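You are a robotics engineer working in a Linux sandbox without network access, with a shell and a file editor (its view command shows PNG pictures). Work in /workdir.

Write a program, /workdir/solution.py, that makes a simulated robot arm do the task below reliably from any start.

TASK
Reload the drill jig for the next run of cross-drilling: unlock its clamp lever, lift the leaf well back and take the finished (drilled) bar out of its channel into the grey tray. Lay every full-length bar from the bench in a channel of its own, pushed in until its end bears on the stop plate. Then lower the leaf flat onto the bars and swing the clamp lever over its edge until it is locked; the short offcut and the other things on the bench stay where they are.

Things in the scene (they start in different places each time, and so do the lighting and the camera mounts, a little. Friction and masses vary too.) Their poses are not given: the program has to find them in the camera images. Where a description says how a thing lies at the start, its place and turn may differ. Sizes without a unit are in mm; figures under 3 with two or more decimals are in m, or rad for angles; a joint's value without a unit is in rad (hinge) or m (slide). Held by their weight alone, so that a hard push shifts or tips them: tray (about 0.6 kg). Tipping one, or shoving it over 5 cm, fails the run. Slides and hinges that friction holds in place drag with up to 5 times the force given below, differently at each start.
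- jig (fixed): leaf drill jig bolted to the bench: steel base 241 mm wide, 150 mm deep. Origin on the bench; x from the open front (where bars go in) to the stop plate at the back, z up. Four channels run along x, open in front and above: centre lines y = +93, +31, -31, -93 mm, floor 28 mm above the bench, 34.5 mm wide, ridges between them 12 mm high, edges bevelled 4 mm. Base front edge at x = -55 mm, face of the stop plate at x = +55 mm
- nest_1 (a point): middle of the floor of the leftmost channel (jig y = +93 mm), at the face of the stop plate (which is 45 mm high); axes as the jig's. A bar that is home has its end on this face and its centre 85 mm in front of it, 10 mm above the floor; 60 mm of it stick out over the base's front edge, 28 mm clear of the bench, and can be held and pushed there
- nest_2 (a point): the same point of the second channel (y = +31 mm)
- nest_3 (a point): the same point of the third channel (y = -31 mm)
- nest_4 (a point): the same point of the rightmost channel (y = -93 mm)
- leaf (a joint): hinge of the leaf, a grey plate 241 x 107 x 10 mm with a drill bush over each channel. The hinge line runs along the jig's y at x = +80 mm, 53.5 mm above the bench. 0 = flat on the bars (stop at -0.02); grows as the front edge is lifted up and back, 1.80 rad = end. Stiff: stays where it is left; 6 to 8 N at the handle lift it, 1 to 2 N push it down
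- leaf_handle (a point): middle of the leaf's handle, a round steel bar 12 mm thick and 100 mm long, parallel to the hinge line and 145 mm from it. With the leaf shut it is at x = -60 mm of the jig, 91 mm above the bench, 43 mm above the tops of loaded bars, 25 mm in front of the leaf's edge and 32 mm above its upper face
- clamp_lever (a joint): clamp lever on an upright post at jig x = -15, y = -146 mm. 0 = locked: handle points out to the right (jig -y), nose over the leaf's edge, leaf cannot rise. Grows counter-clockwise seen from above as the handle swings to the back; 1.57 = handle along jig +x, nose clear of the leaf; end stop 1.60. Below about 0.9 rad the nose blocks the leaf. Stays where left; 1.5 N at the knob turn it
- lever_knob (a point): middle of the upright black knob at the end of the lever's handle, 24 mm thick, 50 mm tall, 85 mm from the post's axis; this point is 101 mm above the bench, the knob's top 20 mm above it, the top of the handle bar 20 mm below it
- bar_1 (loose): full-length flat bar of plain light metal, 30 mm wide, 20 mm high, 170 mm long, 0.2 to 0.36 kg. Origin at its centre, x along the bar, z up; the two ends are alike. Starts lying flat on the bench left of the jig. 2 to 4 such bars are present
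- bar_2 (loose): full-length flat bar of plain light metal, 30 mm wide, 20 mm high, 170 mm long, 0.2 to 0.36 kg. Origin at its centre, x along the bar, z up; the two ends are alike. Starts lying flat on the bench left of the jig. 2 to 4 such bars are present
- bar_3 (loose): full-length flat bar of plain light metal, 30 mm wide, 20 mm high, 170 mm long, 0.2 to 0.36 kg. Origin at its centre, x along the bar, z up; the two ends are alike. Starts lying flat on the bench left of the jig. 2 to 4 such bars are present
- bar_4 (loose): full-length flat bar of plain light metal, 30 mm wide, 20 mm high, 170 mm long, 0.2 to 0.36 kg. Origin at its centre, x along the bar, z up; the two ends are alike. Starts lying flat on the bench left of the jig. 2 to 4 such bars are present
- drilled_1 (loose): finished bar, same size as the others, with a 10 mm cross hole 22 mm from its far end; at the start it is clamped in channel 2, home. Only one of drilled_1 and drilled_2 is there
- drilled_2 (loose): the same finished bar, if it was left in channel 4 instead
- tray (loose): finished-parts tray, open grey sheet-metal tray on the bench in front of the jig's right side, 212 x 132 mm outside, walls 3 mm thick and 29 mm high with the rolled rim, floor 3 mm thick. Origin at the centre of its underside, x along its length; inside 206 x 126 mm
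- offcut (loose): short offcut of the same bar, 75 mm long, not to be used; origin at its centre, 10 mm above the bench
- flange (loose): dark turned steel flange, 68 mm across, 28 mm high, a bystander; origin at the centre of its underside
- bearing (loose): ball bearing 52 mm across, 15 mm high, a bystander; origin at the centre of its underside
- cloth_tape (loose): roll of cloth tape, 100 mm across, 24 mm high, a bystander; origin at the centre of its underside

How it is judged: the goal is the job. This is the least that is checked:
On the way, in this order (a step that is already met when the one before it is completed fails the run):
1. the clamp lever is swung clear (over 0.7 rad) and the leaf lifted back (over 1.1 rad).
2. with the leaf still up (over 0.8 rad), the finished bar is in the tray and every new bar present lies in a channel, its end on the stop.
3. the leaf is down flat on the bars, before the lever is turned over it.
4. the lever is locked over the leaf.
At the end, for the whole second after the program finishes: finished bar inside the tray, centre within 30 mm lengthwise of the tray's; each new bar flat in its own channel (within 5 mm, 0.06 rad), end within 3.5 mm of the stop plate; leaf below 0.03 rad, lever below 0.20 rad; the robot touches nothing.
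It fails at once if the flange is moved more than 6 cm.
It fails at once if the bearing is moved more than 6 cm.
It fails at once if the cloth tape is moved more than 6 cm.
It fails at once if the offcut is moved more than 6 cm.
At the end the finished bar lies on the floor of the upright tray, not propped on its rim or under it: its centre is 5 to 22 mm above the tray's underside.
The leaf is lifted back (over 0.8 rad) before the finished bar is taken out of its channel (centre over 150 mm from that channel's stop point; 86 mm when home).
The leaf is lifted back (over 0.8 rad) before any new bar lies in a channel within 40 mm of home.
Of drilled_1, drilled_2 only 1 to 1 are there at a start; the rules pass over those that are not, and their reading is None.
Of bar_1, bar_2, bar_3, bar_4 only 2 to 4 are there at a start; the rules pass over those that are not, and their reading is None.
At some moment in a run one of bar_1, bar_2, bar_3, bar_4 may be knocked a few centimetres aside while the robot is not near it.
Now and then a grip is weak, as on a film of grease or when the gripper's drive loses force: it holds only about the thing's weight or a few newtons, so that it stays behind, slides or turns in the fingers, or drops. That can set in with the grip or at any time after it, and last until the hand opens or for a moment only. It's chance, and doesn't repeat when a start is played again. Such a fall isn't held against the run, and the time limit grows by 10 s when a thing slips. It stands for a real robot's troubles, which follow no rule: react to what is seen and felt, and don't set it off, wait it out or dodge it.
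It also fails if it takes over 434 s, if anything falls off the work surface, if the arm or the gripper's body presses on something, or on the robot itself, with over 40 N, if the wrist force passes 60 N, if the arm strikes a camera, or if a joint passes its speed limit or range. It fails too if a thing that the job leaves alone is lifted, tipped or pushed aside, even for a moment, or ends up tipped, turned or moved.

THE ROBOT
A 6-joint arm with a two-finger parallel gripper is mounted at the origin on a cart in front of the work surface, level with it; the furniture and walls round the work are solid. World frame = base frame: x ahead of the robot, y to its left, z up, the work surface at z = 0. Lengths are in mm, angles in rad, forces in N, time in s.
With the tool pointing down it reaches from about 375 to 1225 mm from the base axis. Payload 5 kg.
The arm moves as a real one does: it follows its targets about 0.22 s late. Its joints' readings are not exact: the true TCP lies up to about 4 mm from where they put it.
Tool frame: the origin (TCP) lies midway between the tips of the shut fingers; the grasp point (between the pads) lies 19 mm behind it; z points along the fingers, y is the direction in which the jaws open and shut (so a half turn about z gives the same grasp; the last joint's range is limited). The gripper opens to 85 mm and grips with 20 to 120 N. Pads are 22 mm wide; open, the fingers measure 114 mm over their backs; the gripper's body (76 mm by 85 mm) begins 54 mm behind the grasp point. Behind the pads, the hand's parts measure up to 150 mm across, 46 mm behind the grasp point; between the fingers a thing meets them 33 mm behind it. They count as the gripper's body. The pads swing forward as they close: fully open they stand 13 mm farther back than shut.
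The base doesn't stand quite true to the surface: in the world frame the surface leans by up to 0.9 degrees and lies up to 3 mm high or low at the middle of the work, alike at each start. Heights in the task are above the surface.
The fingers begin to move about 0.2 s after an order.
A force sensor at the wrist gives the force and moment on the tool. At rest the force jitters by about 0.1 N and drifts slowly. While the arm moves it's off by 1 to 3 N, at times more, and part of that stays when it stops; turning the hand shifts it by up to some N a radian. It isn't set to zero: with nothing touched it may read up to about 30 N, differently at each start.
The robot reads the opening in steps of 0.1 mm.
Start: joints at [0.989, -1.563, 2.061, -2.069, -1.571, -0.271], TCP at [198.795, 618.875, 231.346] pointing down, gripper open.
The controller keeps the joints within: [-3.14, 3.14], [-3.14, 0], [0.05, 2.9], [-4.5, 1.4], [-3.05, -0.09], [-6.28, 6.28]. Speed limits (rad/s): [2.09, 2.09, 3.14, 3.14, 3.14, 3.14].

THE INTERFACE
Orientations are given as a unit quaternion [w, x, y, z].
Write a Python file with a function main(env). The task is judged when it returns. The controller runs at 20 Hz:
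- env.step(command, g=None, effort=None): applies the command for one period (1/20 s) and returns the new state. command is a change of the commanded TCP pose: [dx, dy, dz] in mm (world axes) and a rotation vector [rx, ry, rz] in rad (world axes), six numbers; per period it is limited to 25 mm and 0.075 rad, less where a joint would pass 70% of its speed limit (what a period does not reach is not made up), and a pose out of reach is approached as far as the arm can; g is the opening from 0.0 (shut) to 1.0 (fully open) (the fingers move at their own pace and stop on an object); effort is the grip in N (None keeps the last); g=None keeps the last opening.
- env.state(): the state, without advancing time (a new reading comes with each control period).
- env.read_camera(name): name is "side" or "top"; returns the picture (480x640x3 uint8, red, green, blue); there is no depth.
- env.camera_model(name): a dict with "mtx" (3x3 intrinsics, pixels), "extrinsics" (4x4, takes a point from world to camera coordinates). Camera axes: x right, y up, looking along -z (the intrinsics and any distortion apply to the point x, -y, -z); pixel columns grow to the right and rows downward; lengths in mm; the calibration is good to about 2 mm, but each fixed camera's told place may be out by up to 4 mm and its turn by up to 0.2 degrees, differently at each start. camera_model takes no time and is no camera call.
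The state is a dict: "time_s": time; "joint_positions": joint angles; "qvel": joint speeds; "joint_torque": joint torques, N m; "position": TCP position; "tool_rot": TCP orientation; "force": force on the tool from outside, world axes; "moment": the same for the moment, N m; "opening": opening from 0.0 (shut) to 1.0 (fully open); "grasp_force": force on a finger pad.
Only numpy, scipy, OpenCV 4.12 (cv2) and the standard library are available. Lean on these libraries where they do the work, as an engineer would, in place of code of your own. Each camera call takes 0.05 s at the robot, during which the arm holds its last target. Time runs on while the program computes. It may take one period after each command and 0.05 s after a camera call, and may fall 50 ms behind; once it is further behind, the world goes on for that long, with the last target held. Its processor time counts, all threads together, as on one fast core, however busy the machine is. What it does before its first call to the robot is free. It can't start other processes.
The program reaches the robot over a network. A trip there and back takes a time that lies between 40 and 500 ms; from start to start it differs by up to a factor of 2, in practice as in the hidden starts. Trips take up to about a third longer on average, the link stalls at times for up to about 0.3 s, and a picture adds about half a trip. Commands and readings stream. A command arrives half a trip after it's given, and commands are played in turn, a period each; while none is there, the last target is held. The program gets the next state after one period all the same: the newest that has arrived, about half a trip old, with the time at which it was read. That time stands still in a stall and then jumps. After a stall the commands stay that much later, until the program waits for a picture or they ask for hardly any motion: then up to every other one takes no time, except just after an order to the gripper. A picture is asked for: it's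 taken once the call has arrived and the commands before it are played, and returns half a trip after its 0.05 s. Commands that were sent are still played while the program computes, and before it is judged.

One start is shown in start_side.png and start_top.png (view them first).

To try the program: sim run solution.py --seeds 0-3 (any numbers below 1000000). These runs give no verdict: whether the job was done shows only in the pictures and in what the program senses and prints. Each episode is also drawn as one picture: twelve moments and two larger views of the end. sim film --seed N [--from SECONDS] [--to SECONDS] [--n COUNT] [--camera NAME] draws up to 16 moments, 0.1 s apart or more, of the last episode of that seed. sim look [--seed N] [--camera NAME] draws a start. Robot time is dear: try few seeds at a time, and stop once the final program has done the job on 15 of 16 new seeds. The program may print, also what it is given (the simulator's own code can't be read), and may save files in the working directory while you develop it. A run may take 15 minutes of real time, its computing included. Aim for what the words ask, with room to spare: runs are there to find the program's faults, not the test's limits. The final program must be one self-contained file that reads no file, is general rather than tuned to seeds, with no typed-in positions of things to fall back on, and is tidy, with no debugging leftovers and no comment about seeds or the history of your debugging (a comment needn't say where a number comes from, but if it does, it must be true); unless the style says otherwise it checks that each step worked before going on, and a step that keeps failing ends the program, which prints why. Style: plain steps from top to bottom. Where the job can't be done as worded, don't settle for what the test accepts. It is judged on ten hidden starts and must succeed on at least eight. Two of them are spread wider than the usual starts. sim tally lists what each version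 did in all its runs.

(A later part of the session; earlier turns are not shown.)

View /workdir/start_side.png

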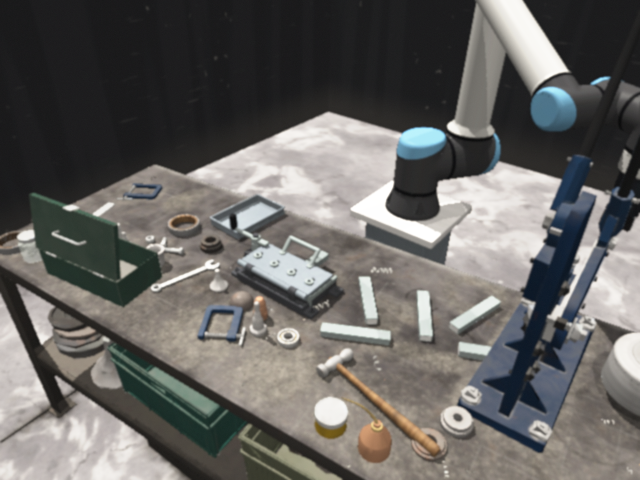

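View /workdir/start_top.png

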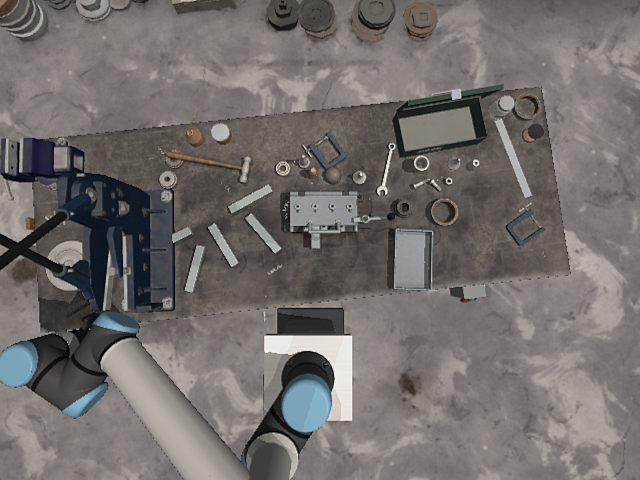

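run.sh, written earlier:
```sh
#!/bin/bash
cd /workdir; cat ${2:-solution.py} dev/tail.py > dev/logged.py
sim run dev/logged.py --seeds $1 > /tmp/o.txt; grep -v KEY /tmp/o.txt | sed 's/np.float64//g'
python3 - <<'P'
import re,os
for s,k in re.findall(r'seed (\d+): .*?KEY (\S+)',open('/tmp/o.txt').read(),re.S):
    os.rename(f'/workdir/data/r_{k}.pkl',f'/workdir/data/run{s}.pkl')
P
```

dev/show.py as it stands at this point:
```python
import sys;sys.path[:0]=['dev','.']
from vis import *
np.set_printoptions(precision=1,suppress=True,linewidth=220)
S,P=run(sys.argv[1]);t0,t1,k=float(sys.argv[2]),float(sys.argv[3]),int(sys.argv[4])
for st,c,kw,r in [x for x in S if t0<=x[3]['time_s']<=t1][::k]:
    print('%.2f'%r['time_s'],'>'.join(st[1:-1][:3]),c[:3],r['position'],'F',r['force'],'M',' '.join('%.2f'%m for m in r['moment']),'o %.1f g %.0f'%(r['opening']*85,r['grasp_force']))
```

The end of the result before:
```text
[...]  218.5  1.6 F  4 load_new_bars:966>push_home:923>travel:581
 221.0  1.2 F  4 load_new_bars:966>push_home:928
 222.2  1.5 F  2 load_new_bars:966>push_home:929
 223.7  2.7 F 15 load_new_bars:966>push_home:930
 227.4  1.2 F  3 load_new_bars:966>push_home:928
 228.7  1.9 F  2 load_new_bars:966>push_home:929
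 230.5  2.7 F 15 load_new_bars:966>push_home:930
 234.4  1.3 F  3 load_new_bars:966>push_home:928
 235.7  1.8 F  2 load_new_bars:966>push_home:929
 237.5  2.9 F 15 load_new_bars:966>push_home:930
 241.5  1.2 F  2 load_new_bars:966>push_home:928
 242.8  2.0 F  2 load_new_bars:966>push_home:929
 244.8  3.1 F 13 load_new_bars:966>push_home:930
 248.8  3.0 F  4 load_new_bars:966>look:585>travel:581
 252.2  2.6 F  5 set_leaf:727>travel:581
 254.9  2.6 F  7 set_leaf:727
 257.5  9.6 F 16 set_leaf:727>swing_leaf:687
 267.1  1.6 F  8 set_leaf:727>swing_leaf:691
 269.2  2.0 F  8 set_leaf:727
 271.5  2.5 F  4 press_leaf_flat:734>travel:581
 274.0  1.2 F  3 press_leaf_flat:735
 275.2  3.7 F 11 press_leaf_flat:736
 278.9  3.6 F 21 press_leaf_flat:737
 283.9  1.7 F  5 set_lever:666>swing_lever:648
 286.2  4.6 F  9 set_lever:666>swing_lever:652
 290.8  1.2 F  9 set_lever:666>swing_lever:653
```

```bash
cd /workdir; cat > dev/inject.py <<'E'


TRIES = 12
class _Inj:
    def __init__(s, env):
        s.e = env; s.rng = np.random.default_rng(int(abs(env.camera_model('top')['extrinsics'][1, 3]) * 1000) + SALT); s.t = None; s.mode = None; s.n = 0; s.left = 0; s.last = None; s.fake = None
    def state(s): return s.e.state()
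    def camera_model(s, n): return s.e.camera_model(n)
    def read_camera(s, n): return s.e.read_camera(n)
    def step(s, c, **k):
        import sys
        if 'g' in k:
            s.t = None; s.fake = None; s.left = 0
            if k['g'] == 0 and sys._getframe(3).f_code.co_name == 'grip' and k['effort'] >= 40:
                leaf = k['effort'] == 40
                if s.rng.random() < (PLEAF if leaf else PBAR):
                    s.t = int(20 * s.rng.uniform(1.2, 9 if leaf else 15)); s.mode = 'drop' if leaf else s.rng.choice(['drop', 'pivot', 'pivot', 'moment'])
        elif s.t is not None:
            s.t -= 1
            if s.t == 0:
                f = sys._getframe(1); st = []
                while f: st.append('%s:%d' % (f.f_code.co_name, f.f_lineno)); f = f.f_back
                print('INJECT', s.mode, '%.0f' % s.last['time_s'], s.last['position'].round(), [x for x in st if x.split(':')[0] in ('load_bar', 'take', 'lay', 'swing_leaf', 'step')][1:])
                s.t = None; s.fake = s.last
                if s.mode == 'drop': k = dict(g=s.last['opening'] + 0.07, effort=20); s.left = 16
                else: k = dict(g=0.0, effort=20); s.left = 10 if s.mode == 'moment' else 0
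        elif s.left:
            s.left -= 1
            if s.left == 0: k = dict(g=0.0, effort=120 if s.mode == 'moment' else 20)
        r = dict(s.e.step(c, **k))
        if s.fake:
            r['grasp_force'] = s.fake['grasp_force']
            r['opening'] = min(r['opening'], s.fake['opening'])
        s.last = r
        return r
_m0 = main
def main(env):
    _m0(_Inj(env))
E
cat > dev/inj.sh <<'E'
#!/bin/bash
cd /workdir; (cat solution.py; echo "SALT,PBAR,PLEAF=$2,$3,$4"; cat dev/inject.py) > dev/injected.py; dev/run.sh $1 dev/injected.py | grep -v "DBG \(home\|lay\|shift\)"
E
chmod +x dev/inj.sh; time dev/inj.sh 12-15 0 0.6 0.5
```

```text
seed 12: ran (256.25 s, 6.16 s of it while the program computed)
  peaks (forces smoothed over 0.04 s; joint_speed as a share of its limit): {'wrist_N': 41.48, 'joint_speed': 0.54}
  printed:
    INJECT drop 54 [503. -10.  69.] ['swing_leaf:687', 'step:716']
    72 s, swinging the leaf: the handle slides in the fingers
    INJECT drop 77 [586. -21. 170.] ['swing_leaf:687', 'step:716']
    DBG leaf 1.443414016015423
    DBG balance 2.94 0.01
    DBG balance 3.19 0.023
    DBG look 106.175 {} 2
    INJECT moment 119 [552. 214.  55.] ['take:778', 'load_bar:902', 'step:957']
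    DBG balance 3.49 0.029
    124 s, loading the new bars: the grip gave way
    DBG look 127.35 {} 2
    DBG balance 3.29 0.018
    DBG balance 3.41 0.024
    DBG tip 0.95 [2.05 0.13]
    DBG balance 2.99 -0.0
    INJECT pivot 152 [479.  25.  31.] ['lay:821', 'load_bar:916', 'step:957']
    DBG look 157.3167 {1: (11.41042142904925)} 1
    DBG balance 2.65 -0.002
    DBG balance 1.96 -0.008
    DBG tip 0.95 [ 2.04 -1.24]
    DBG balance 1.81 0.018
    INJECT pivot 182 [487.  86.  46.] ['lay:820', 'load_bar:916', 'step:957']
    DBG look 189.3167 {0: (10.688479961140843), 1: (11.403743157469918)} 0
    DBG look 210.2833 {0: (0.11125169285490699), 1: (0.9095243740828209)} 0
    INJECT drop 220 [626. -27. 184.] ['swing_leaf:687', 'step:716']
    DBG leaf 0.07283864246533056
    DBG press False -0.7374307917210388
    DBG end {0: (0.11028636492143562), 1: (0.9187973529591318)} -5.551115123125783e-17
    Done: 2 bars are clamped in the jig.
seed 13: ran (222.92 s, 4.38 s of it while the program computed)
  peaks (forces smoothed over 0.04 s; joint_speed as a share of its limit): {'wrist_N': 21.74, 'joint_speed': 0.53}
  printed:
    DBG leaf 1.438615610286504
    73 s, unloading the finished bar: the grip gave way
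    INJECT pivot 85 [499.  -2.  56.] ['take:778', 'step:881']
    DBG balance 2.07 0.005
    DBG balance 2.15 0.008
    DBG look 100.675 {} 2
    INJECT pivot 111 [367. 212.   1.] ['take:776', 'load_bar:902', 'step:957']
    DBG balance 2.15 0.0
    DBG balance 2.02 0.014
    DBG tip 0.95 [0.63 0.12]
    DBG balance 2.05 0.01
    DBG look 128.3083 {1: (9.871940636118879)} 1
    DBG balance 2.3 0.007
    DBG balance 2.61 0.007
    DBG tip 0.95 [0.61 0.37]
    INJECT moment 145 [423. 154.  56.] ['load_bar:913', 'step:957']
    DBG balance 2.49 0.012
    DBG look 156.4333 {0: (9.38244053181613), 1: (9.883665841968536)} 0
    DBG look 175.9667 {0: (0.9032745828234852), 1: (0.8161291125876318)} 0
    DBG leaf 0.07034344302803192
    DBG press False -0.7382499439304837
    DBG end {0: (0.9271973556293176), 1: (0.8765933822045184)} 0.00999999999999994
    Done: 2 bars are clamped in the jig.
seed 14: stopped at 90.11 s: the force at the wrist passed 60 N (90.11 s, 1.58 s of it while the program computed)
  peaks (forces smoothed over 0.04 s; joint_speed as a share of its limit): {'wrist_N': 60.8, 'joint_speed': 0.42}
  printed:
    INJECT drop 51 [506. -33.  69.] ['swing_leaf:687', 'step:716']
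    67 s, swinging the leaf: the handle slides in the fingers
    INJECT drop 76 [664. -16. 184.] ['swing_leaf:691', 'step:716']
    DBG leaf 1.4440421166161532
    DBG balance 2.19 0.025
    INJECT drop 90 [387. -21.  56.] ['step:885']
seed 15: ran (309.43 s, 8.22 s of it while the program computed)
  peaks (forces smoothed over 0.04 s; joint_speed as a share of its limit): {'wrist_N': 25.96, 'joint_speed': 0.54}
  printed:
    DBG leaf 1.4376710882619779
    DBG balance 2.51 0.005
    DBG balance 2.96 -0.006
    DBG look 93.5167 {} 3
    DBG balance 2.81 0.009
    DBG balance 2.53 0.008
    DBG tip 0.94 [2.09 1.48]
    DBG balance 2.54 0.011
    DBG look 123.2583 {2: (9.695844136936486)} 2
    DBG balance 2.64 0.019
    INJECT drop 138 [457. 175.  55.] ['load_bar:910', 'step:957']
    143 s, loading the new bars: the grip gave way
    DBG look 147.175 {2: (9.695061467896352)} 2
    DBG balance 2.46 0.007
    DBG balance 2.5 -0.011
    DBG tip 0.94 [1.   0.65]
    INJECT drop 163 [422. 173.  56.] ['load_bar:913', 'step:957']
    167 s, loading the new bars: the grip gave way
    DBG look 170.2667 {2: (9.695248964493956)} 2
    DBG balance 3.4 0.008
    INJECT moment 187 [442. 195.  55.] ['load_bar:910', 'step:957']
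    DBG balance 2.8 0.007
    DBG tip 0.94 [1.77 2.3 ]
    DBG balance 2.81 0.006
    DBG look 202.2417 {1: (9.766850326739757), 2: (9.701198522201722)} 1
    DBG balance 2.95 -0.008
    INJECT pivot 221 [467. 261.  55.] ['load_bar:910', 'step:957']
    DBG balance 1.97 0.006
    DBG tip 0.93 [2.3  0.26]
    DBG balance 2.1 0.019
    DBG look 235.6083 {0: (10.46976735634071), 1: (9.769421220185578), 2: (9.701710909615741)} 0
    DBG look 262.9167 {0: (0.64129662009681), 1: (0.4822185347365462), 2: (0.29568679729503344)} 0
    INJECT drop 273 [628. -30. 185.] ['swing_leaf:687', 'step:716']
    DBG leaf 0.07009681810269103
    DBG press False -0.7526394393180311
    DBG end {0: (0.6286932663609832), 1: (0.509010549161772), 2: (0.29595854366387186)} 0.019999999999999934
    Done: 3 bars are clamped in the jig.
seed 12 drawn, picture: /workdir/pics/film_38_12.png
seed 13 drawn, picture: /workdir/pics/film_38_13.png
seed 14 drawn, picture: /workdir/pics/film_38_14.png
seed 15 drawn, picture: /workdir/pics/film_38_15.png
4 run

real	10m56.513s
user	0m0.066s
sys	0m0.044s
```

```bash
cd /workdir; sed -i "s/'>'.join(st\[1:-1\]\[:3\])/'>'.join([x for x in st[1:-1] if x[:4] not in ('retr','step','relo')][-3:])/" dev/show.py; python3 dev/show.py 14 88.6 91 2;echo; python3 dev/show.py 13 70 75 4; echo; python3 dev/show.py 12 53 73 10; echo;python3 dev/show.py 12 118 125 8; sim film --seed 14 --from 88.5 --to 90.2 --n 8
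```

```text
88.61 carry:783>move:526>follow:507 [391.2 -13.3  55.3] [459.3  -6.4  55.5] F [ 4.   2.4 -5.6] M -0.07 0.09 -0.09 o 26.0 g 121
88.69 carry:783>move:526>follow:507 [386.  -13.9  55.2] [448.1  -7.6  55.6] F [ 3.4  3.2 -4.9] M -0.08 0.13 -0.09 o 26.0 g 121
88.81 carry:783>move:526>follow:507 [385.3 -14.1  55.2] [430.9  -9.4  55.6] F [ 3.5  1.3 -4.4] M -0.08 0.18 -0.09 o 26.0 g 121
88.90 carry:783>move:526>follow:507 [385.4 -14.9  55.2] [417.6 -10.8  55.6] F [ 2.6  2.6 -4.3] M -0.09 0.23 -0.08 o 26.0 g 121
89.00 carry:783>move:526>follow:507 [385.6 -16.7  55.3] [404.8 -12.1  55.5] F [ 3.4  1.7 -4.3] M -0.08 0.27 -0.09 o 26.0 g 121
89.08 carry:783>move:526>follow:507 [385.9 -19.2  55.3] [396.6 -12.8  55.3] F [ 2.4  1.9 -4.4] M -0.10 0.29 -0.08 o 26.0 g 121
89.21 carry:783>move:526>follow:507 [386.6 -22.3  55.3] [389.3 -13.5  55.2] F [ 3.1  2.3 -4.5] M -0.08 0.26 -0.09 o 26.0 g 121
89.28 carry:783>move:526>follow:507 [387.6 -26.   55.3] [387.3 -13.9  55.1] F [ 3.8  3.2 -4.6] M -0.07 0.22 -0.09 o 26.0 g 121
89.40 carry:783>move:526>follow:507 [389.1 -30.   55.3] [386.  -15.   55.1] F [ 3.2  3.  -4.4] M -0.07 0.20 -0.08 o 26.0 g 121
89.49 carry:783>move:526>follow:507 [391.2 -34.2  55.4] [385.8 -16.8  55.2] F [ 5.  -2.5 -5.3] M -1.83 -0.26 -0.84 o 26.0 g 121
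89.59 move:526>follow:508>check:485 [389.4 -28.1  55.4] [386.4 -19.6  55.6] F [  7.6 -10.5  -5.9] M -4.56 -0.91 -1.99 o 26.0 g 123
89.67 follow:508>check:486>wait:474 [386.5 -20.   55.4] [387.3 -22.4  56. ] F [ 10.2 -17.8  -5.5] M -7.08 -1.57 -3.06 o 26.0 g 125
89.76 follow:508>check:486>wait:474 [386.5 -20.   55.4] [388.7 -26.2  56.6] F [ 11.4 -29.3  -3.8] M -10.23 -2.29 -4.37 o 26.0 g 130
89.90 follow:508>check:486>wait:474 [386.5 -20.   55.4] [390.3 -31.1  56.4] F [  8.9 -24.1  -2.1] M -8.09 -1.56 -3.50 o 26.0 g 146

70.01 take:771>move:526>follow:507 [499.9  -2.1  32.7] [500.   -2.1  50.5] F [-0.7 12.5  3.9] M 0.02 0.13 -0.37 o 44.0 g 0
70.22 take:771>move:526>follow:507 [499.9  -2.1  29.9] [500.   -2.1  44.2] F [-0.1 12.9  3.3] M 0.02 0.11 -0.37 o 44.0 g 0
70.47 move:526>follow:510>settle:493 [499.9  -2.1  29.7] [500.   -2.1  36.6] F [-0.2 12.3  4.3] M 0.02 0.12 -0.36 o 44.0 g 0
70.66 move:526>follow:510>settle:493 [499.9  -2.1  29.7] [499.9  -2.1  32.1] F [-0.3 12.7  2.9] M 0.02 0.11 -0.37 o 44.0 g 0
70.88 take:772>resting_load:454>wait:474 [499.9  -2.1  29.7] [499.9  -2.1  30.1] F [-0.8 12.8  3.4] M 0.02 0.11 -0.37 o 44.0 g 0
71.03 take:772>resting_load:454>wait:474 [499.9  -2.1  29.7] [499.9  -2.1  29.8] F [-0.6 12.6  3.6] M 0.02 0.12 -0.37 o 44.0 g 0
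71.27 take:775>grip:567>fingers:561 [499.9  -2.1  29.7] [499.9  -2.1  29.8] F [-0.6 12.7  3.7] M 0.03 0.12 -0.37 o 44.0 g 0
71.44 take:775>grip:567>fingers:561 [499.9  -2.1  29.7] [499.9  -2.1  29.7] F [-0.5 12.9  3.6] M 0.02 0.12 -0.37 o 44.0 g 0
71.66 take:775>grip:567>fingers:561 [499.9  -2.1  29.7] [499.9  -2.1  29.8] F [-0.7 12.5  3.6] M 0.02 0.12 -0.37 o 43.5 g 0
71.87 take:775>grip:567>fingers:561 [499.9  -2.1  29.7] [500.1  -2.2  30. ] F [-5.6 13.5 13.5] M 0.24 1.20 -0.34 o 26.8 g 119
72.05 take:775>grip:567>fingers:561 [499.9  -2.1  29.7] [500.   -2.2  29.9] F [-0.5 12.9  4.2] M -0.02 0.09 -0.38 o 28.9 g 40
72.26 take:775>grip:567>fingers:561 [499.9  -2.1  29.7] [500.   -2.2  29.8] F [-0.3 12.9  4.6] M -0.04 0.05 -0.37 o 29.6 g 10
72.45 __exit__:759>let_go:839>fingers:561 [499.9  -2.1  30.2] [500.   -2.2  29.8] F [-0.4 12.8  4.6] M -0.04 0.05 -0.37 o 29.6 g 10
72.67 __exit__:759>let_go:839>fingers:561 [499.9  -2.1  30.2] [500.   -2.2  29.8] F [-0.4 12.6  4.6] M -0.04 0.05 -0.37 o 29.6 g 10
72.86 __exit__:759>let_go:839>fingers:561 [499.9  -2.1  30.2] [499.9  -2.1  30. ] F [-0.3 12.7  2.8] M -0.02 0.07 -0.38 o 28.7 g 45
73.08 rise:530>move:526>follow:507 [499.9  -2.1  31.9] [499.9  -2.1  30.2] F [-0.5 12.7  3.7] M 0.02 0.12 -0.38 o 44.0 g 0
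73.27 rise:530>move:526>follow:507 [499.9  -2.1  68.9] [499.9  -2.1  30.2] F [-0.5 12.7  3.7] M 0.02 0.12 -0.37 o 44.0 g 0
73.47 rise:530>move:526>follow:507 [499.9  -2.1 124.1] [499.8  -2.1  30.9] F [-0.4 12.3  2.8] M 0.01 0.10 -0.37 o 44.0 g 0
73.67 rise:530>move:526>follow:507 [499.9  -2.1 150. ] [499.9  -2.2  49.8] F [-0.9 13.8  3. ] M 0.01 0.11 -0.38 o 44.0 g 0
73.87 travel:581>move:526>follow:507 [494.5 -10.2 151. ] [501.   -2.5  95.1] F [ 1.2 14.8  3.1] M 0.02 0.10 -0.37 o 44.0 g 0
74.04 travel:581>move:526>follow:507 [478.5 -33.7 154. ] [501.1  -2.5 131.6] F [ 0.4 12.8  5.6] M 0.03 0.10 -0.38 o 44.0 g 0
74.23 travel:581>move:526>follow:507 [453.4 -70.8 158.6] [498.7  -4.8 146.9] F [-0.1 13.   4.5] M 0.09 0.07 -0.38 o 44.0 g 0
74.46 travel:581>move:526>follow:507 [ 421.  -118.4  164.6] [487.5 -20.9 152. ] F [ 0.2 11.9  4.7] M 0.09 0.07 -0.38 o 44.0 g 0
74.67 travel:581>move:526>follow:507 [ 384.2 -172.8  171.4] [466.9 -51.8 156.2] F [-1.1 14.6  2.5] M 0.09 0.08 -0.39 o 44.0 g 0
74.88 travel:581>move:526>follow:507 [ 345.8 -229.4  178.6] [440.1 -92.2 161.5] F [ 2.  12.3  3. ] M 0.10 0.08 -0.38 o 44.0 g 0

53.04 set_leaf:727>grip:567>fingers:561 [503.2 -10.   68.8] [503.2 -10.   68.8] F [ 2.7  7.2 -1.6] M -0.30 0.18 0.28 o 48.0 g 0
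53.52 set_leaf:727>grip:567>fingers:561 [503.2 -10.   68.8] [503.2 -10.   68.8] F [ 2.8  7.  -1.8] M -0.29 0.18 0.29 o 14.9 g 0
53.96 set_leaf:727>swing_leaf:687 [503.2 -10.   68.8] [503.1  -9.9  68.7] F [-0.5  7.4  1.1] M -0.26 1.12 0.27 o 10.7 g 45
54.49 set_leaf:727>swing_leaf:687 [503.6 -10.   70.7] [503.1  -9.9  68.7] F [ 0.6  7.  -0.9] M -0.34 0.79 0.27 o 10.7 g 45
55.04 set_leaf:727>swing_leaf:687 [505.  -10.2  75.5] [503.6 -10.   70.8] F [ 2.8  7.2 -2.2] M -0.29 0.21 0.28 o 16.6 g 0
55.51 set_leaf:727>swing_leaf:687 [507.5 -10.6  83. ] [504.9 -10.2  75. ] F [ 3.1  7.  -1.9] M -0.28 0.19 0.28 o 16.6 g 0
56.02 set_leaf:727>swing_leaf:687 [508.8 -10.9  87.4] [504.8 -10.1  80.8] F [-20.6   3.7  -5.6] M -1.37 6.83 0.35 o 11.2 g 21
56.54 set_leaf:727>swing_leaf:687 [508.8 -11.1  89.1] [506.1 -10.3  85.5] F [-19.5   5.2  -5.3] M -0.91 6.50 0.35 o 11.2 g 20
57.02 set_leaf:727>swing_leaf:687 [509.8 -11.3  92.6] [506.7 -10.5  87.4] F [-13.8   6.9  -6.9] M -0.46 4.87 0.33 o 11.2 g 20
57.53 set_leaf:727>swing_leaf:687 [512.3 -11.7  98.8] [507.7 -10.6  90.6] F [-11.    9.   -7.5] M 0.27 4.18 0.31 o 11.1 g 20
58.02 set_leaf:727>swing_leaf:687 [516.6 -12.3 107.5] [509.8 -10.9  96.1] F [-12.8  10.4  -6.6] M 0.49 4.72 0.30 o 11.1 g 20
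58.52 set_leaf:727>swing_leaf:687 [520.3 -12.8 114.4] [513.3 -11.4 104. ] F [-20.3  10.2  -2.4] M 0.56 6.58 0.29 o 11.2 g 20
58.99 set_leaf:727>swing_leaf:687 [520.8 -12.9 116.1] [517.  -11.9 111.3] F [-25.2  10.6   2.1] M 0.65 8.13 0.30 o 11.2 g 21
59.54 set_leaf:727>swing_leaf:687 [521.1 -12.9 117.7] [518.5 -12.2 114.3] F [-18.3  10.3  -1.5] M 0.64 6.10 0.29 o 11.1 g 20
60.02 set_leaf:727>swing_leaf:687 [523.  -13.2 120.9] [519.3 -12.3 116. ] F [-9.7 10.4 -6.2] M 0.60 3.84 0.28 o 11.1 g 20
60.53 set_leaf:727>swing_leaf:687 [526.9 -13.7 126.5] [521.  -12.5 119.1] F [-9.1 10.2 -6.7] M 0.58 3.54 0.27 o 11.1 g 20
61.02 set_leaf:727>swing_leaf:687 [533.  -14.5 134.1] [524.3 -12.9 124. ] F [-15.5  10.6  -1.6] M 0.56 5.43 0.29 o 11.1 g 20
61.51 set_leaf:727>swing_leaf:687 [535.2 -14.8 137.2] [529.3 -13.6 130.9] F [-28.5  11.4   9.4] M 0.85 9.05 0.30 o 11.1 g 22
62.02 set_leaf:727>swing_leaf:687 [535.6 -14.8 138.5] [532.8 -14.1 135.5] F [-27.6  11.1  10.7] M 0.87 8.92 0.30 o 11.1 g 22
62.54 set_leaf:727>swing_leaf:687 [536.4 -14.9 140. ] [533.9 -14.3 137.1] F [-13.1  10.4  -1.7] M 0.49 4.84 0.31 o 11.1 g 20
62.98 set_leaf:727>swing_leaf:687 [539.3 -15.3 143.1] [534.7 -14.4 138.4] F [-4.4  9.3 -8.9] M 0.25 2.39 0.28 o 11.1 g 19
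63.52 set_leaf:727>swing_leaf:687 [544.7 -16.  148.1] [537.2 -14.7 141.3] F [-7.9  9.1 -4.9] M 0.35 3.34 0.27 o 11.1 g 20
64.03 set_leaf:727>swing_leaf:687 [550.  -16.7 152.9] [542.  -15.4 146.2] F [-22.3  11.6   8.9] M 0.83 7.42 0.29 o 11.1 g 22
64.53 set_leaf:727>swing_leaf:687 [550.7 -16.8 154.1] [547.8 -16.2 151.7] F [-30.3  12.5  20.3] M 1.28 9.78 0.30 o 11.1 g 23
65.01 set_leaf:727>swing_leaf:687 [551.4 -16.9 155.3] [549.2 -16.4 153.2] F [-18.9  10.4   7.6] M 0.65 6.46 0.29 o 11.1 g 21
65.53 set_leaf:727>swing_leaf:687 [553.5 -17.2 157.1] [550.1 -16.5 154.3] F [-9.   8.5 -3.8] M 0.13 3.61 0.28 o 11.1 g 20
66.03 set_leaf:727>swing_leaf:687 [558.2 -17.8 160.6] [552.1 -16.8 156.1] F [-10.1   8.9  -2.2] M 0.18 3.88 0.28 o 11.1 g 20
66.54 set_leaf:727>swing_leaf:687 [564.2 -18.6 164.6] [556.9 -17.4 159.8] F [-19.4  10.9   9.9] M 0.79 6.58 0.29 o 11.1 g 21
66.98 set_leaf:727>swing_leaf:687 [565.1 -18.7 165.6] [562.2 -18.2 163.8] F [-24.1  11.9  19.8] M 1.21 7.94 0.27 o 11.1 g 22
67.53 set_leaf:727>swing_leaf:687 [566.  -18.8 166.6] [564.  -18.4 165.2] F [-17.8  10.5  11.5] M 0.69 6.29 0.28 o 11.1 g 21
68.04 set_leaf:727>swing_leaf:687 [567.9 -19.1 168. ] [564.9 -18.5 165.9] F [-13.2   9.2   4.2] M 0.26 4.92 0.29 o 11.1 g 20
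68.53 set_leaf:727>swing_leaf:687 [572.3 -19.7 170.5] [566.8 -18.8 167.2] F [-12.3   8.7   3. ] M 0.22 4.64 0.28 o 11.1 g 20
69.04 set_leaf:727>swing_leaf:687 [578.6 -20.6 173.8] [571.3 -19.4 170.1] F [-16.2  10.3  11.7] M 0.62 5.85 0.28 o 11.1 g 21
69.53 set_leaf:727>felt_leaf_angle:699>wait:474 [578.9 -20.6 173.9] [576.7 -20.2 173.1] F [-19.8  12.1  19.1] M 0.97 6.75 0.30 o 11.1 g 22
70.03 set_leaf:727>fingers:561 [578.9 -20.6 173.9] [578.3 -20.4 174. ] F [-19.2  11.7  19. ] M 0.97 6.59 0.29 o 11.1 g 22
70.51 set_leaf:727>fingers:561 [578.9 -20.6 173.9] [578.9 -20.6 174. ] F [ 2.4  7.1 -2.1] M -0.29 0.20 0.28 o 36.0 g 0
70.97 move:526>follow:510>settle:493 [578.9 -20.6 218.9] [578.9 -20.6 173.9] F [ 2.5  7.  -2.2] M -0.28 0.20 0.28 o 36.0 g 0
71.54 move:526>follow:510>settle:493 [578.9 -20.6 218.9] [579.2 -20.7 215. ] F [ 2.   6.6 -1.2] M -0.31 0.20 0.29 o 36.0 g 0
72.03 travel:581>move:526>follow:507 [578.  -20.2 211.3] [578.9 -20.6 218.9] F [ 2.5  7.3 -1.9] M -0.30 0.17 0.29 o 36.0 g 0
72.49 set_leaf:727>move:526>follow:507 [578.  -20.2 177.5] [578.4 -20.4 214.3] F [ 2.6  7.1 -1.9] M -0.28 0.21 0.27 o 48.0 g 0

118.02 take:776>move:526>follow:507 [552.8 214.1  37. ] [552.6 214.1   5.9] F [ 2.5  7.4 -4.3] M -0.40 0.05 -0.21 o 26.7 g 118
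118.38 take:776>move:526>follow:507 [552.8 214.1  54.8] [552.5 214.1  23.1] F [ 1.5  6.7 -6. ] M -0.51 0.13 -0.18 o 26.6 g 119
118.83 move:526>follow:510>settle:493 [552.8 214.1  55.7] [552.6 214.1  49. ] F [ 1.8  7.  -4.9] M -0.52 0.15 -0.21 o 26.6 g 119
119.20 move:526>follow:510>settle:493 [552.8 214.1  55.7] [552.6 214.1  55.2] F [ 2.2  7.4 -5.3] M -0.54 0.15 -0.21 o 26.6 g 119
119.62 carry:783>move:526>follow:507 [552.3 213.9  55.7] [552.5 214.1  55.4] F [ 1.8  7.4 -5.3] M -0.53 0.14 -0.21 o 26.6 g 119
120.01 carry:783>move:526>follow:507 [514.8 198.8  55.5] [552.5 214.   55.5] F [ 2.9  8.  -3.7] M -0.24 -0.12 -0.21 o 27.6 g 66
120.35 let_go:836>move:526>follow:507 [499.8 192.7  53.7] [535.2 206.9  55.7] F [ 2.6  8.1 -0.8] M -0.35 0.01 -0.21 o 0.0 g 0
120.83 let_go:836>move:526>follow:507 [499.8 192.7  47.1] [500.9 193.2  54.4] F [ 2.1  7.3 -2.1] M -0.40 0.09 -0.22 o 0.0 g 0
121.20 let_go:836>move:526>follow:507 [499.8 192.7  37.6] [499.9 192.8  49.5] F [ 2.2  7.2 -1.9] M -0.39 0.08 -0.22 o 0.0 g 0
121.62 let_go:836>move:526>follow:507 [499.8 192.7  28.5] [499.8 192.7  41.2] F [ 1.4  6.6 -1.3] M -0.35 0.06 -0.19 o 0.0 g 0
122.03 let_go:836>move:526>follow:507 [499.8 192.7  23. ] [499.8 192.7  32. ] F [ 2.1  7.  -1.9] M -0.37 0.07 -0.21 o 0.0 g 0
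122.42 move:526>follow:510>settle:493 [499.8 192.7  22.3] [499.8 192.7  25. ] F [ 2.2  7.  -1.5] M -0.35 0.08 -0.20 o 0.0 g 0
122.80 __exit__:759>let_go:839>fingers:561 [499.8 192.7  22.3] [499.8 192.7  22.5] F [ 2.2  7.2 -1.4] M -0.38 0.07 -0.22 o 0.0 g 0
123.22 __exit__:759>let_go:839>fingers:561 [499.8 192.7  22.3] [499.8 192.7  22.3] F [ 2.   7.4 -1.6] M -0.38 0.07 -0.20 o 5.9 g 0
123.58 __exit__:759>let_go:839>fingers:561 [499.8 192.7  22.3] [499.8 192.7  22.3] F [ 2.   7.3 -1.8] M -0.38 0.06 -0.21 o 53.9 g 0
123.97 rise:530>move:526>follow:507 [499.8 192.7 100.4] [499.8 192.7  22.3] F [ 2.   7.3 -1.8] M -0.38 0.06 -0.20 o 54.0 g 0
124.43 travel:581>move:526>follow:507 [499.1 191.2 150.1] [500.3 192.7  64.5] F [ 0.5  7.2 -2.9] M -0.38 0.05 -0.18 o 54.0 g 0
124.78 travel:581>move:526>follow:507 [482.3 154.3 153.2] [500.8 192.8 136.8] F [3.3 6.3 0.5] M -0.36 0.07 -0.21 o 54.0 g 0
picture: /workdir/pics/part_0_14.png
```

```bash
cd /workdir; python3 dev/show.py 14 84 88.7 2; python3 dev/show.py 14 89.8 91 1; python3 - <<'E'
import cv2
im=cv2.imread('/workdir/pics/part_0_14.png');print(im.shape)
E
```

View /workdir/pics/part_0_14.png

```text
84.04 move:526>follow:510>settle:493 [482.8  -3.8  29.6] [482.8  -3.8  40.8] F [ 2.7  2.6 -1.3] M -0.05 0.03 -0.08 o 44.0 g 0
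84.13 move:526>follow:510>settle:493 [482.8  -3.8  29.6] [482.8  -3.8  37.9] F [ 3.8  2.2 -1.3] M -0.06 0.03 -0.08 o 44.0 g 0
84.22 move:526>follow:510>settle:493 [482.8  -3.8  29.6] [482.8  -3.8  35.2] F [ 3.   2.8 -1.7] M -0.06 0.03 -0.09 o 44.0 g 0
84.35 move:526>follow:510>settle:493 [482.8  -3.8  29.6] [482.8  -3.8  32.4] F [ 3.   2.7 -0.8] M -0.05 0.03 -0.09 o 44.0 g 0
84.46 move:526>follow:510>settle:493 [482.8  -3.8  29.6] [482.8  -3.8  30.8] F [ 2.9  2.7 -1.2] M -0.06 0.03 -0.08 o 44.0 g 0
84.47 move:526>follow:510>settle:493 [482.8  -3.8  29.6] [482.7  -3.8  30.7] F [ 2.9  2.7 -1.1] M -0.05 0.03 -0.08 o 44.0 g 0
84.47 move:526>follow:510>settle:493 [482.8  -3.8  29.6] [482.7  -3.8  30.7] F [ 2.9  2.7 -1.1] M -0.05 0.03 -0.08 o 44.0 g 0
84.72 take:772>resting_load:454>wait:474 [482.8  -3.8  29.6] [482.8  -3.8  29.7] F [ 3.2  2.9 -1.4] M -0.06 0.03 -0.08 o 44.0 g 0
84.81 take:772>resting_load:454>wait:474 [482.8  -3.8  29.6] [482.8  -3.8  29.6] F [ 3.1  2.7 -1.3] M -0.05 0.04 -0.08 o 44.0 g 0
84.95 take:772>resting_load:454>wait:474 [482.8  -3.8  29.6] [482.8  -3.8  29.6] F [ 3.2  2.7 -1.3] M -0.05 0.03 -0.08 o 44.0 g 0
85.03 take:772>resting_load:454>wait:474 [482.8  -3.8  29.6] [482.8  -3.8  29.6] F [ 3.2  2.9 -1.3] M -0.05 0.03 -0.08 o 44.0 g 0
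85.16 take:775>grip:567>fingers:561 [482.8  -3.8  29.6] [482.8  -3.8  29.6] F [ 3.   2.7 -1.5] M -0.05 0.04 -0.08 o 44.0 g 0
85.25 take:775>grip:567>fingers:561 [482.8  -3.8  29.6] [482.8  -3.8  29.6] F [ 3.2  2.7 -1.5] M -0.05 0.02 -0.08 o 44.0 g 0
85.35 take:775>grip:567>fingers:561 [482.8  -3.8  29.6] [482.8  -3.8  29.6] F [ 3.1  2.7 -1.4] M -0.05 0.02 -0.08 o 44.0 g 0
85.42 take:775>grip:567>fingers:561 [482.8  -3.8  29.6] [482.8  -3.8  29.6] F [ 3.   2.8 -1.5] M -0.05 0.02 -0.08 o 44.0 g 0
85.53 take:775>grip:567>fingers:561 [482.8  -3.8  29.6] [482.8  -3.8  29.6] F [ 3.1  2.7 -1.6] M -0.06 0.03 -0.08 o 41.6 g 0
85.65 take:775>grip:567>fingers:561 [482.8  -3.8  29.6] [483.   -3.9  29.8] F [-4.   2.7 12.5] M 0.22 2.08 -0.01 o 26.8 g 120
85.72 take:775>grip:567>fingers:561 [482.8  -3.8  29.6] [483.   -3.9  29.8] F [-1.5  3.2  9.6] M 0.17 1.10 -0.03 o 26.8 g 119
85.85 take:775>grip:567>fingers:561 [482.8  -3.8  29.6] [483.   -3.9  29.8] F [-1.2  3.2  9.2] M 0.15 1.07 -0.05 o 26.8 g 119
85.93 take:775>grip:567>fingers:561 [482.8  -3.8  29.6] [483.   -3.9  29.8] F [-1.3  3.1  9.2] M 0.16 1.07 -0.04 o 26.8 g 119
86.04 take:775>grip:567>fingers:561 [482.8  -3.8  29.6] [483.   -3.9  29.8] F [-1.3  3.2  9.1] M 0.15 1.06 -0.04 o 26.8 g 119
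86.14 take:775>grip:567>fingers:561 [482.8  -3.8  29.6] [483.   -3.9  29.8] F [-1.4  3.2  9.2] M 0.16 1.06 -0.04 o 26.8 g 119
86.23 take:776>move:526>follow:507 [482.8  -3.8  30. ] [483.   -3.9  29.8] F [-1.4  3.   9.1] M 0.15 1.06 -0.04 o 26.8 g 119
86.35 take:776>move:526>follow:507 [482.8  -3.8  33.4] [483.   -3.9  29.8] F [-1.4  3.   9.2] M 0.15 1.06 -0.04 o 26.8 g 119
86.43 take:776>move:526>follow:507 [482.8  -3.8  39.2] [483.   -3.9  29.8] F [-1.3  3.3  9. ] M 0.15 1.06 -0.04 o 26.8 g 119
86.50 take:776>move:526>follow:507 [482.8  -3.8  46. ] [483.   -3.9  29.9] F [-1.4  3.1  9.1] M 0.15 1.06 -0.04 o 26.8 g 119
86.65 take:776>move:526>follow:507 [482.8  -3.8  51.8] [483.   -3.9  30.1] F [3.6 2.8 2.5] M 0.06 -0.08 -0.07 o 26.8 g 119
86.75 take:776>move:526>follow:507 [482.8  -3.8  55.2] [482.6  -3.8  31.3] F [ 3.6  3.2 -5.3] M -0.07 0.21 -0.08 o 26.8 g 119
86.86 move:526>follow:510>settle:493 [482.8  -3.8  55.6] [482.5  -3.7  35.1] F [ 3.5  2.6 -4.9] M -0.08 0.18 -0.09 o 26.8 g 119
86.93 move:526>follow:510>settle:493 [482.8  -3.8  55.6] [482.5  -3.7  38.9] F [ 3.4  2.7 -5.9] M -0.08 0.18 -0.08 o 26.8 g 119
87.05 move:526>follow:510>settle:493 [482.8  -3.8  55.6] [482.6  -3.8  45.6] F [ 3.7  3.3 -5.4] M -0.08 0.18 -0.09 o 26.8 g 119
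87.15 move:526>follow:510>settle:493 [482.8  -3.8  55.6] [482.6  -3.8  50.3] F [ 4.   2.9 -4.4] M -0.08 0.18 -0.09 o 26.8 g 119
87.26 move:526>follow:510>settle:493 [482.8  -3.8  55.6] [482.6  -3.8  53.3] F [ 3.2  2.8 -4.3] M -0.08 0.18 -0.09 o 26.8 g 119
87.35 move:526>follow:510>settle:493 [482.8  -3.8  55.6] [482.6  -3.8  54.5] F [ 3.6  2.7 -4.5] M -0.08 0.18 -0.09 o 26.8 g 119
87.46 move:526>follow:510>settle:493 [482.8  -3.8  55.6] [482.6  -3.7  55.1] F [ 3.7  2.7 -4.7] M -0.09 0.18 -0.08 o 26.8 g 119
87.56 check_balance:799>resting_load:454>wait:474 [482.8  -3.8  55.6] [482.6  -3.8  55.3] F [ 4.   2.8 -4.8] M -0.02 -0.02 -0.09 o 26.0 g 123
87.65 check_balance:799>resting_load:454>wait:474 [482.8  -3.8  55.6] [482.5  -3.7  55.4] F [ 3.5  2.9 -5. ] M -0.09 0.14 -0.08 o 26.0 g 121
87.75 check_balance:799>resting_load:454>wait:474 [482.8  -3.8  55.6] [482.5  -3.7  55.4] F [ 3.4  3.  -5. ] M -0.09 0.13 -0.09 o 26.0 g 121
87.86 carry:783>move:526>follow:507 [482.1  -3.9  55.6] [482.5  -3.7  55.4] F [ 3.5  2.9 -5. ] M -0.09 0.15 -0.09 o 26.0 g 121
87.93 carry:783>move:526>follow:507 [476.9  -4.4  55.6] [482.5  -3.7  55.4] F [ 3.4  3.  -5. ] M -0.09 0.15 -0.08 o 26.0 g 121
88.05 carry:783>move:526>follow:507 [467.1  -5.5  55.5] [482.5  -3.7  55.4] F [ 3.5  3.1 -4.9] M -0.09 0.14 -0.09 o 26.0 g 121
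88.16 carry:783>move:526>follow:507 [453.6  -6.9  55.5] [482.5  -3.7  55.4] F [ 3.7  3.1 -4.8] M -0.08 0.14 -0.09 o 26.0 g 121
88.26 carry:783>move:526>follow:507 [438.1  -8.5  55.4] [482.3  -3.8  55.4] F [ 3.5  2.9 -5.1] M -0.08 0.09 -0.09 o 26.0 g 121
88.36 carry:783>move:526>follow:507 [422.1 -10.1  55.4] [480.1  -4.1  55.4] F [ 3.8  2.3 -4.8] M -0.06 0.06 -0.08 o 26.0 g 121
88.45 carry:783>move:526>follow:507 [407.4 -11.7  55.3] [475.1  -4.6  55.4] F [ 3.5  2.8 -5.2] M -0.07 0.05 -0.08 o 26.0 g 121
88.53 carry:783>move:526>follow:507 [395.6 -12.9  55.3] [467.9  -5.4  55.5] F [ 3.9  2.4 -5.5] M -0.08 0.06 -0.09 o 26.0 g 121
88.66 carry:783>move:526>follow:507 [388.  -13.7  55.2] [452.8  -7.1  55.6] F [ 3.3  2.7 -5.2] M -0.08 0.11 -0.08 o 26.0 g 121
89.83 follow:508>check:486>wait:474 [386.5 -20.   55.4] [389.5 -28.7  56.5] F [  6.3 -11.5  -4.9] M -4.65 -0.94 -2.10 o 26.0 g 135
89.90 follow:508>check:486>wait:474 [386.5 -20.   55.4] [390.3 -31.1  56.4] F [  8.9 -24.1  -2.1] M -8.09 -1.56 -3.50 o 26.0 g 146
89.95 follow:508>check:486>wait:474 [386.5 -20.   55.4] [391.4 -33.2  56.8] F [  7.  -33.   -0.2] M -10.79 -1.31 -4.38 o 26.0 g 155
(900, 1200, 3)
```

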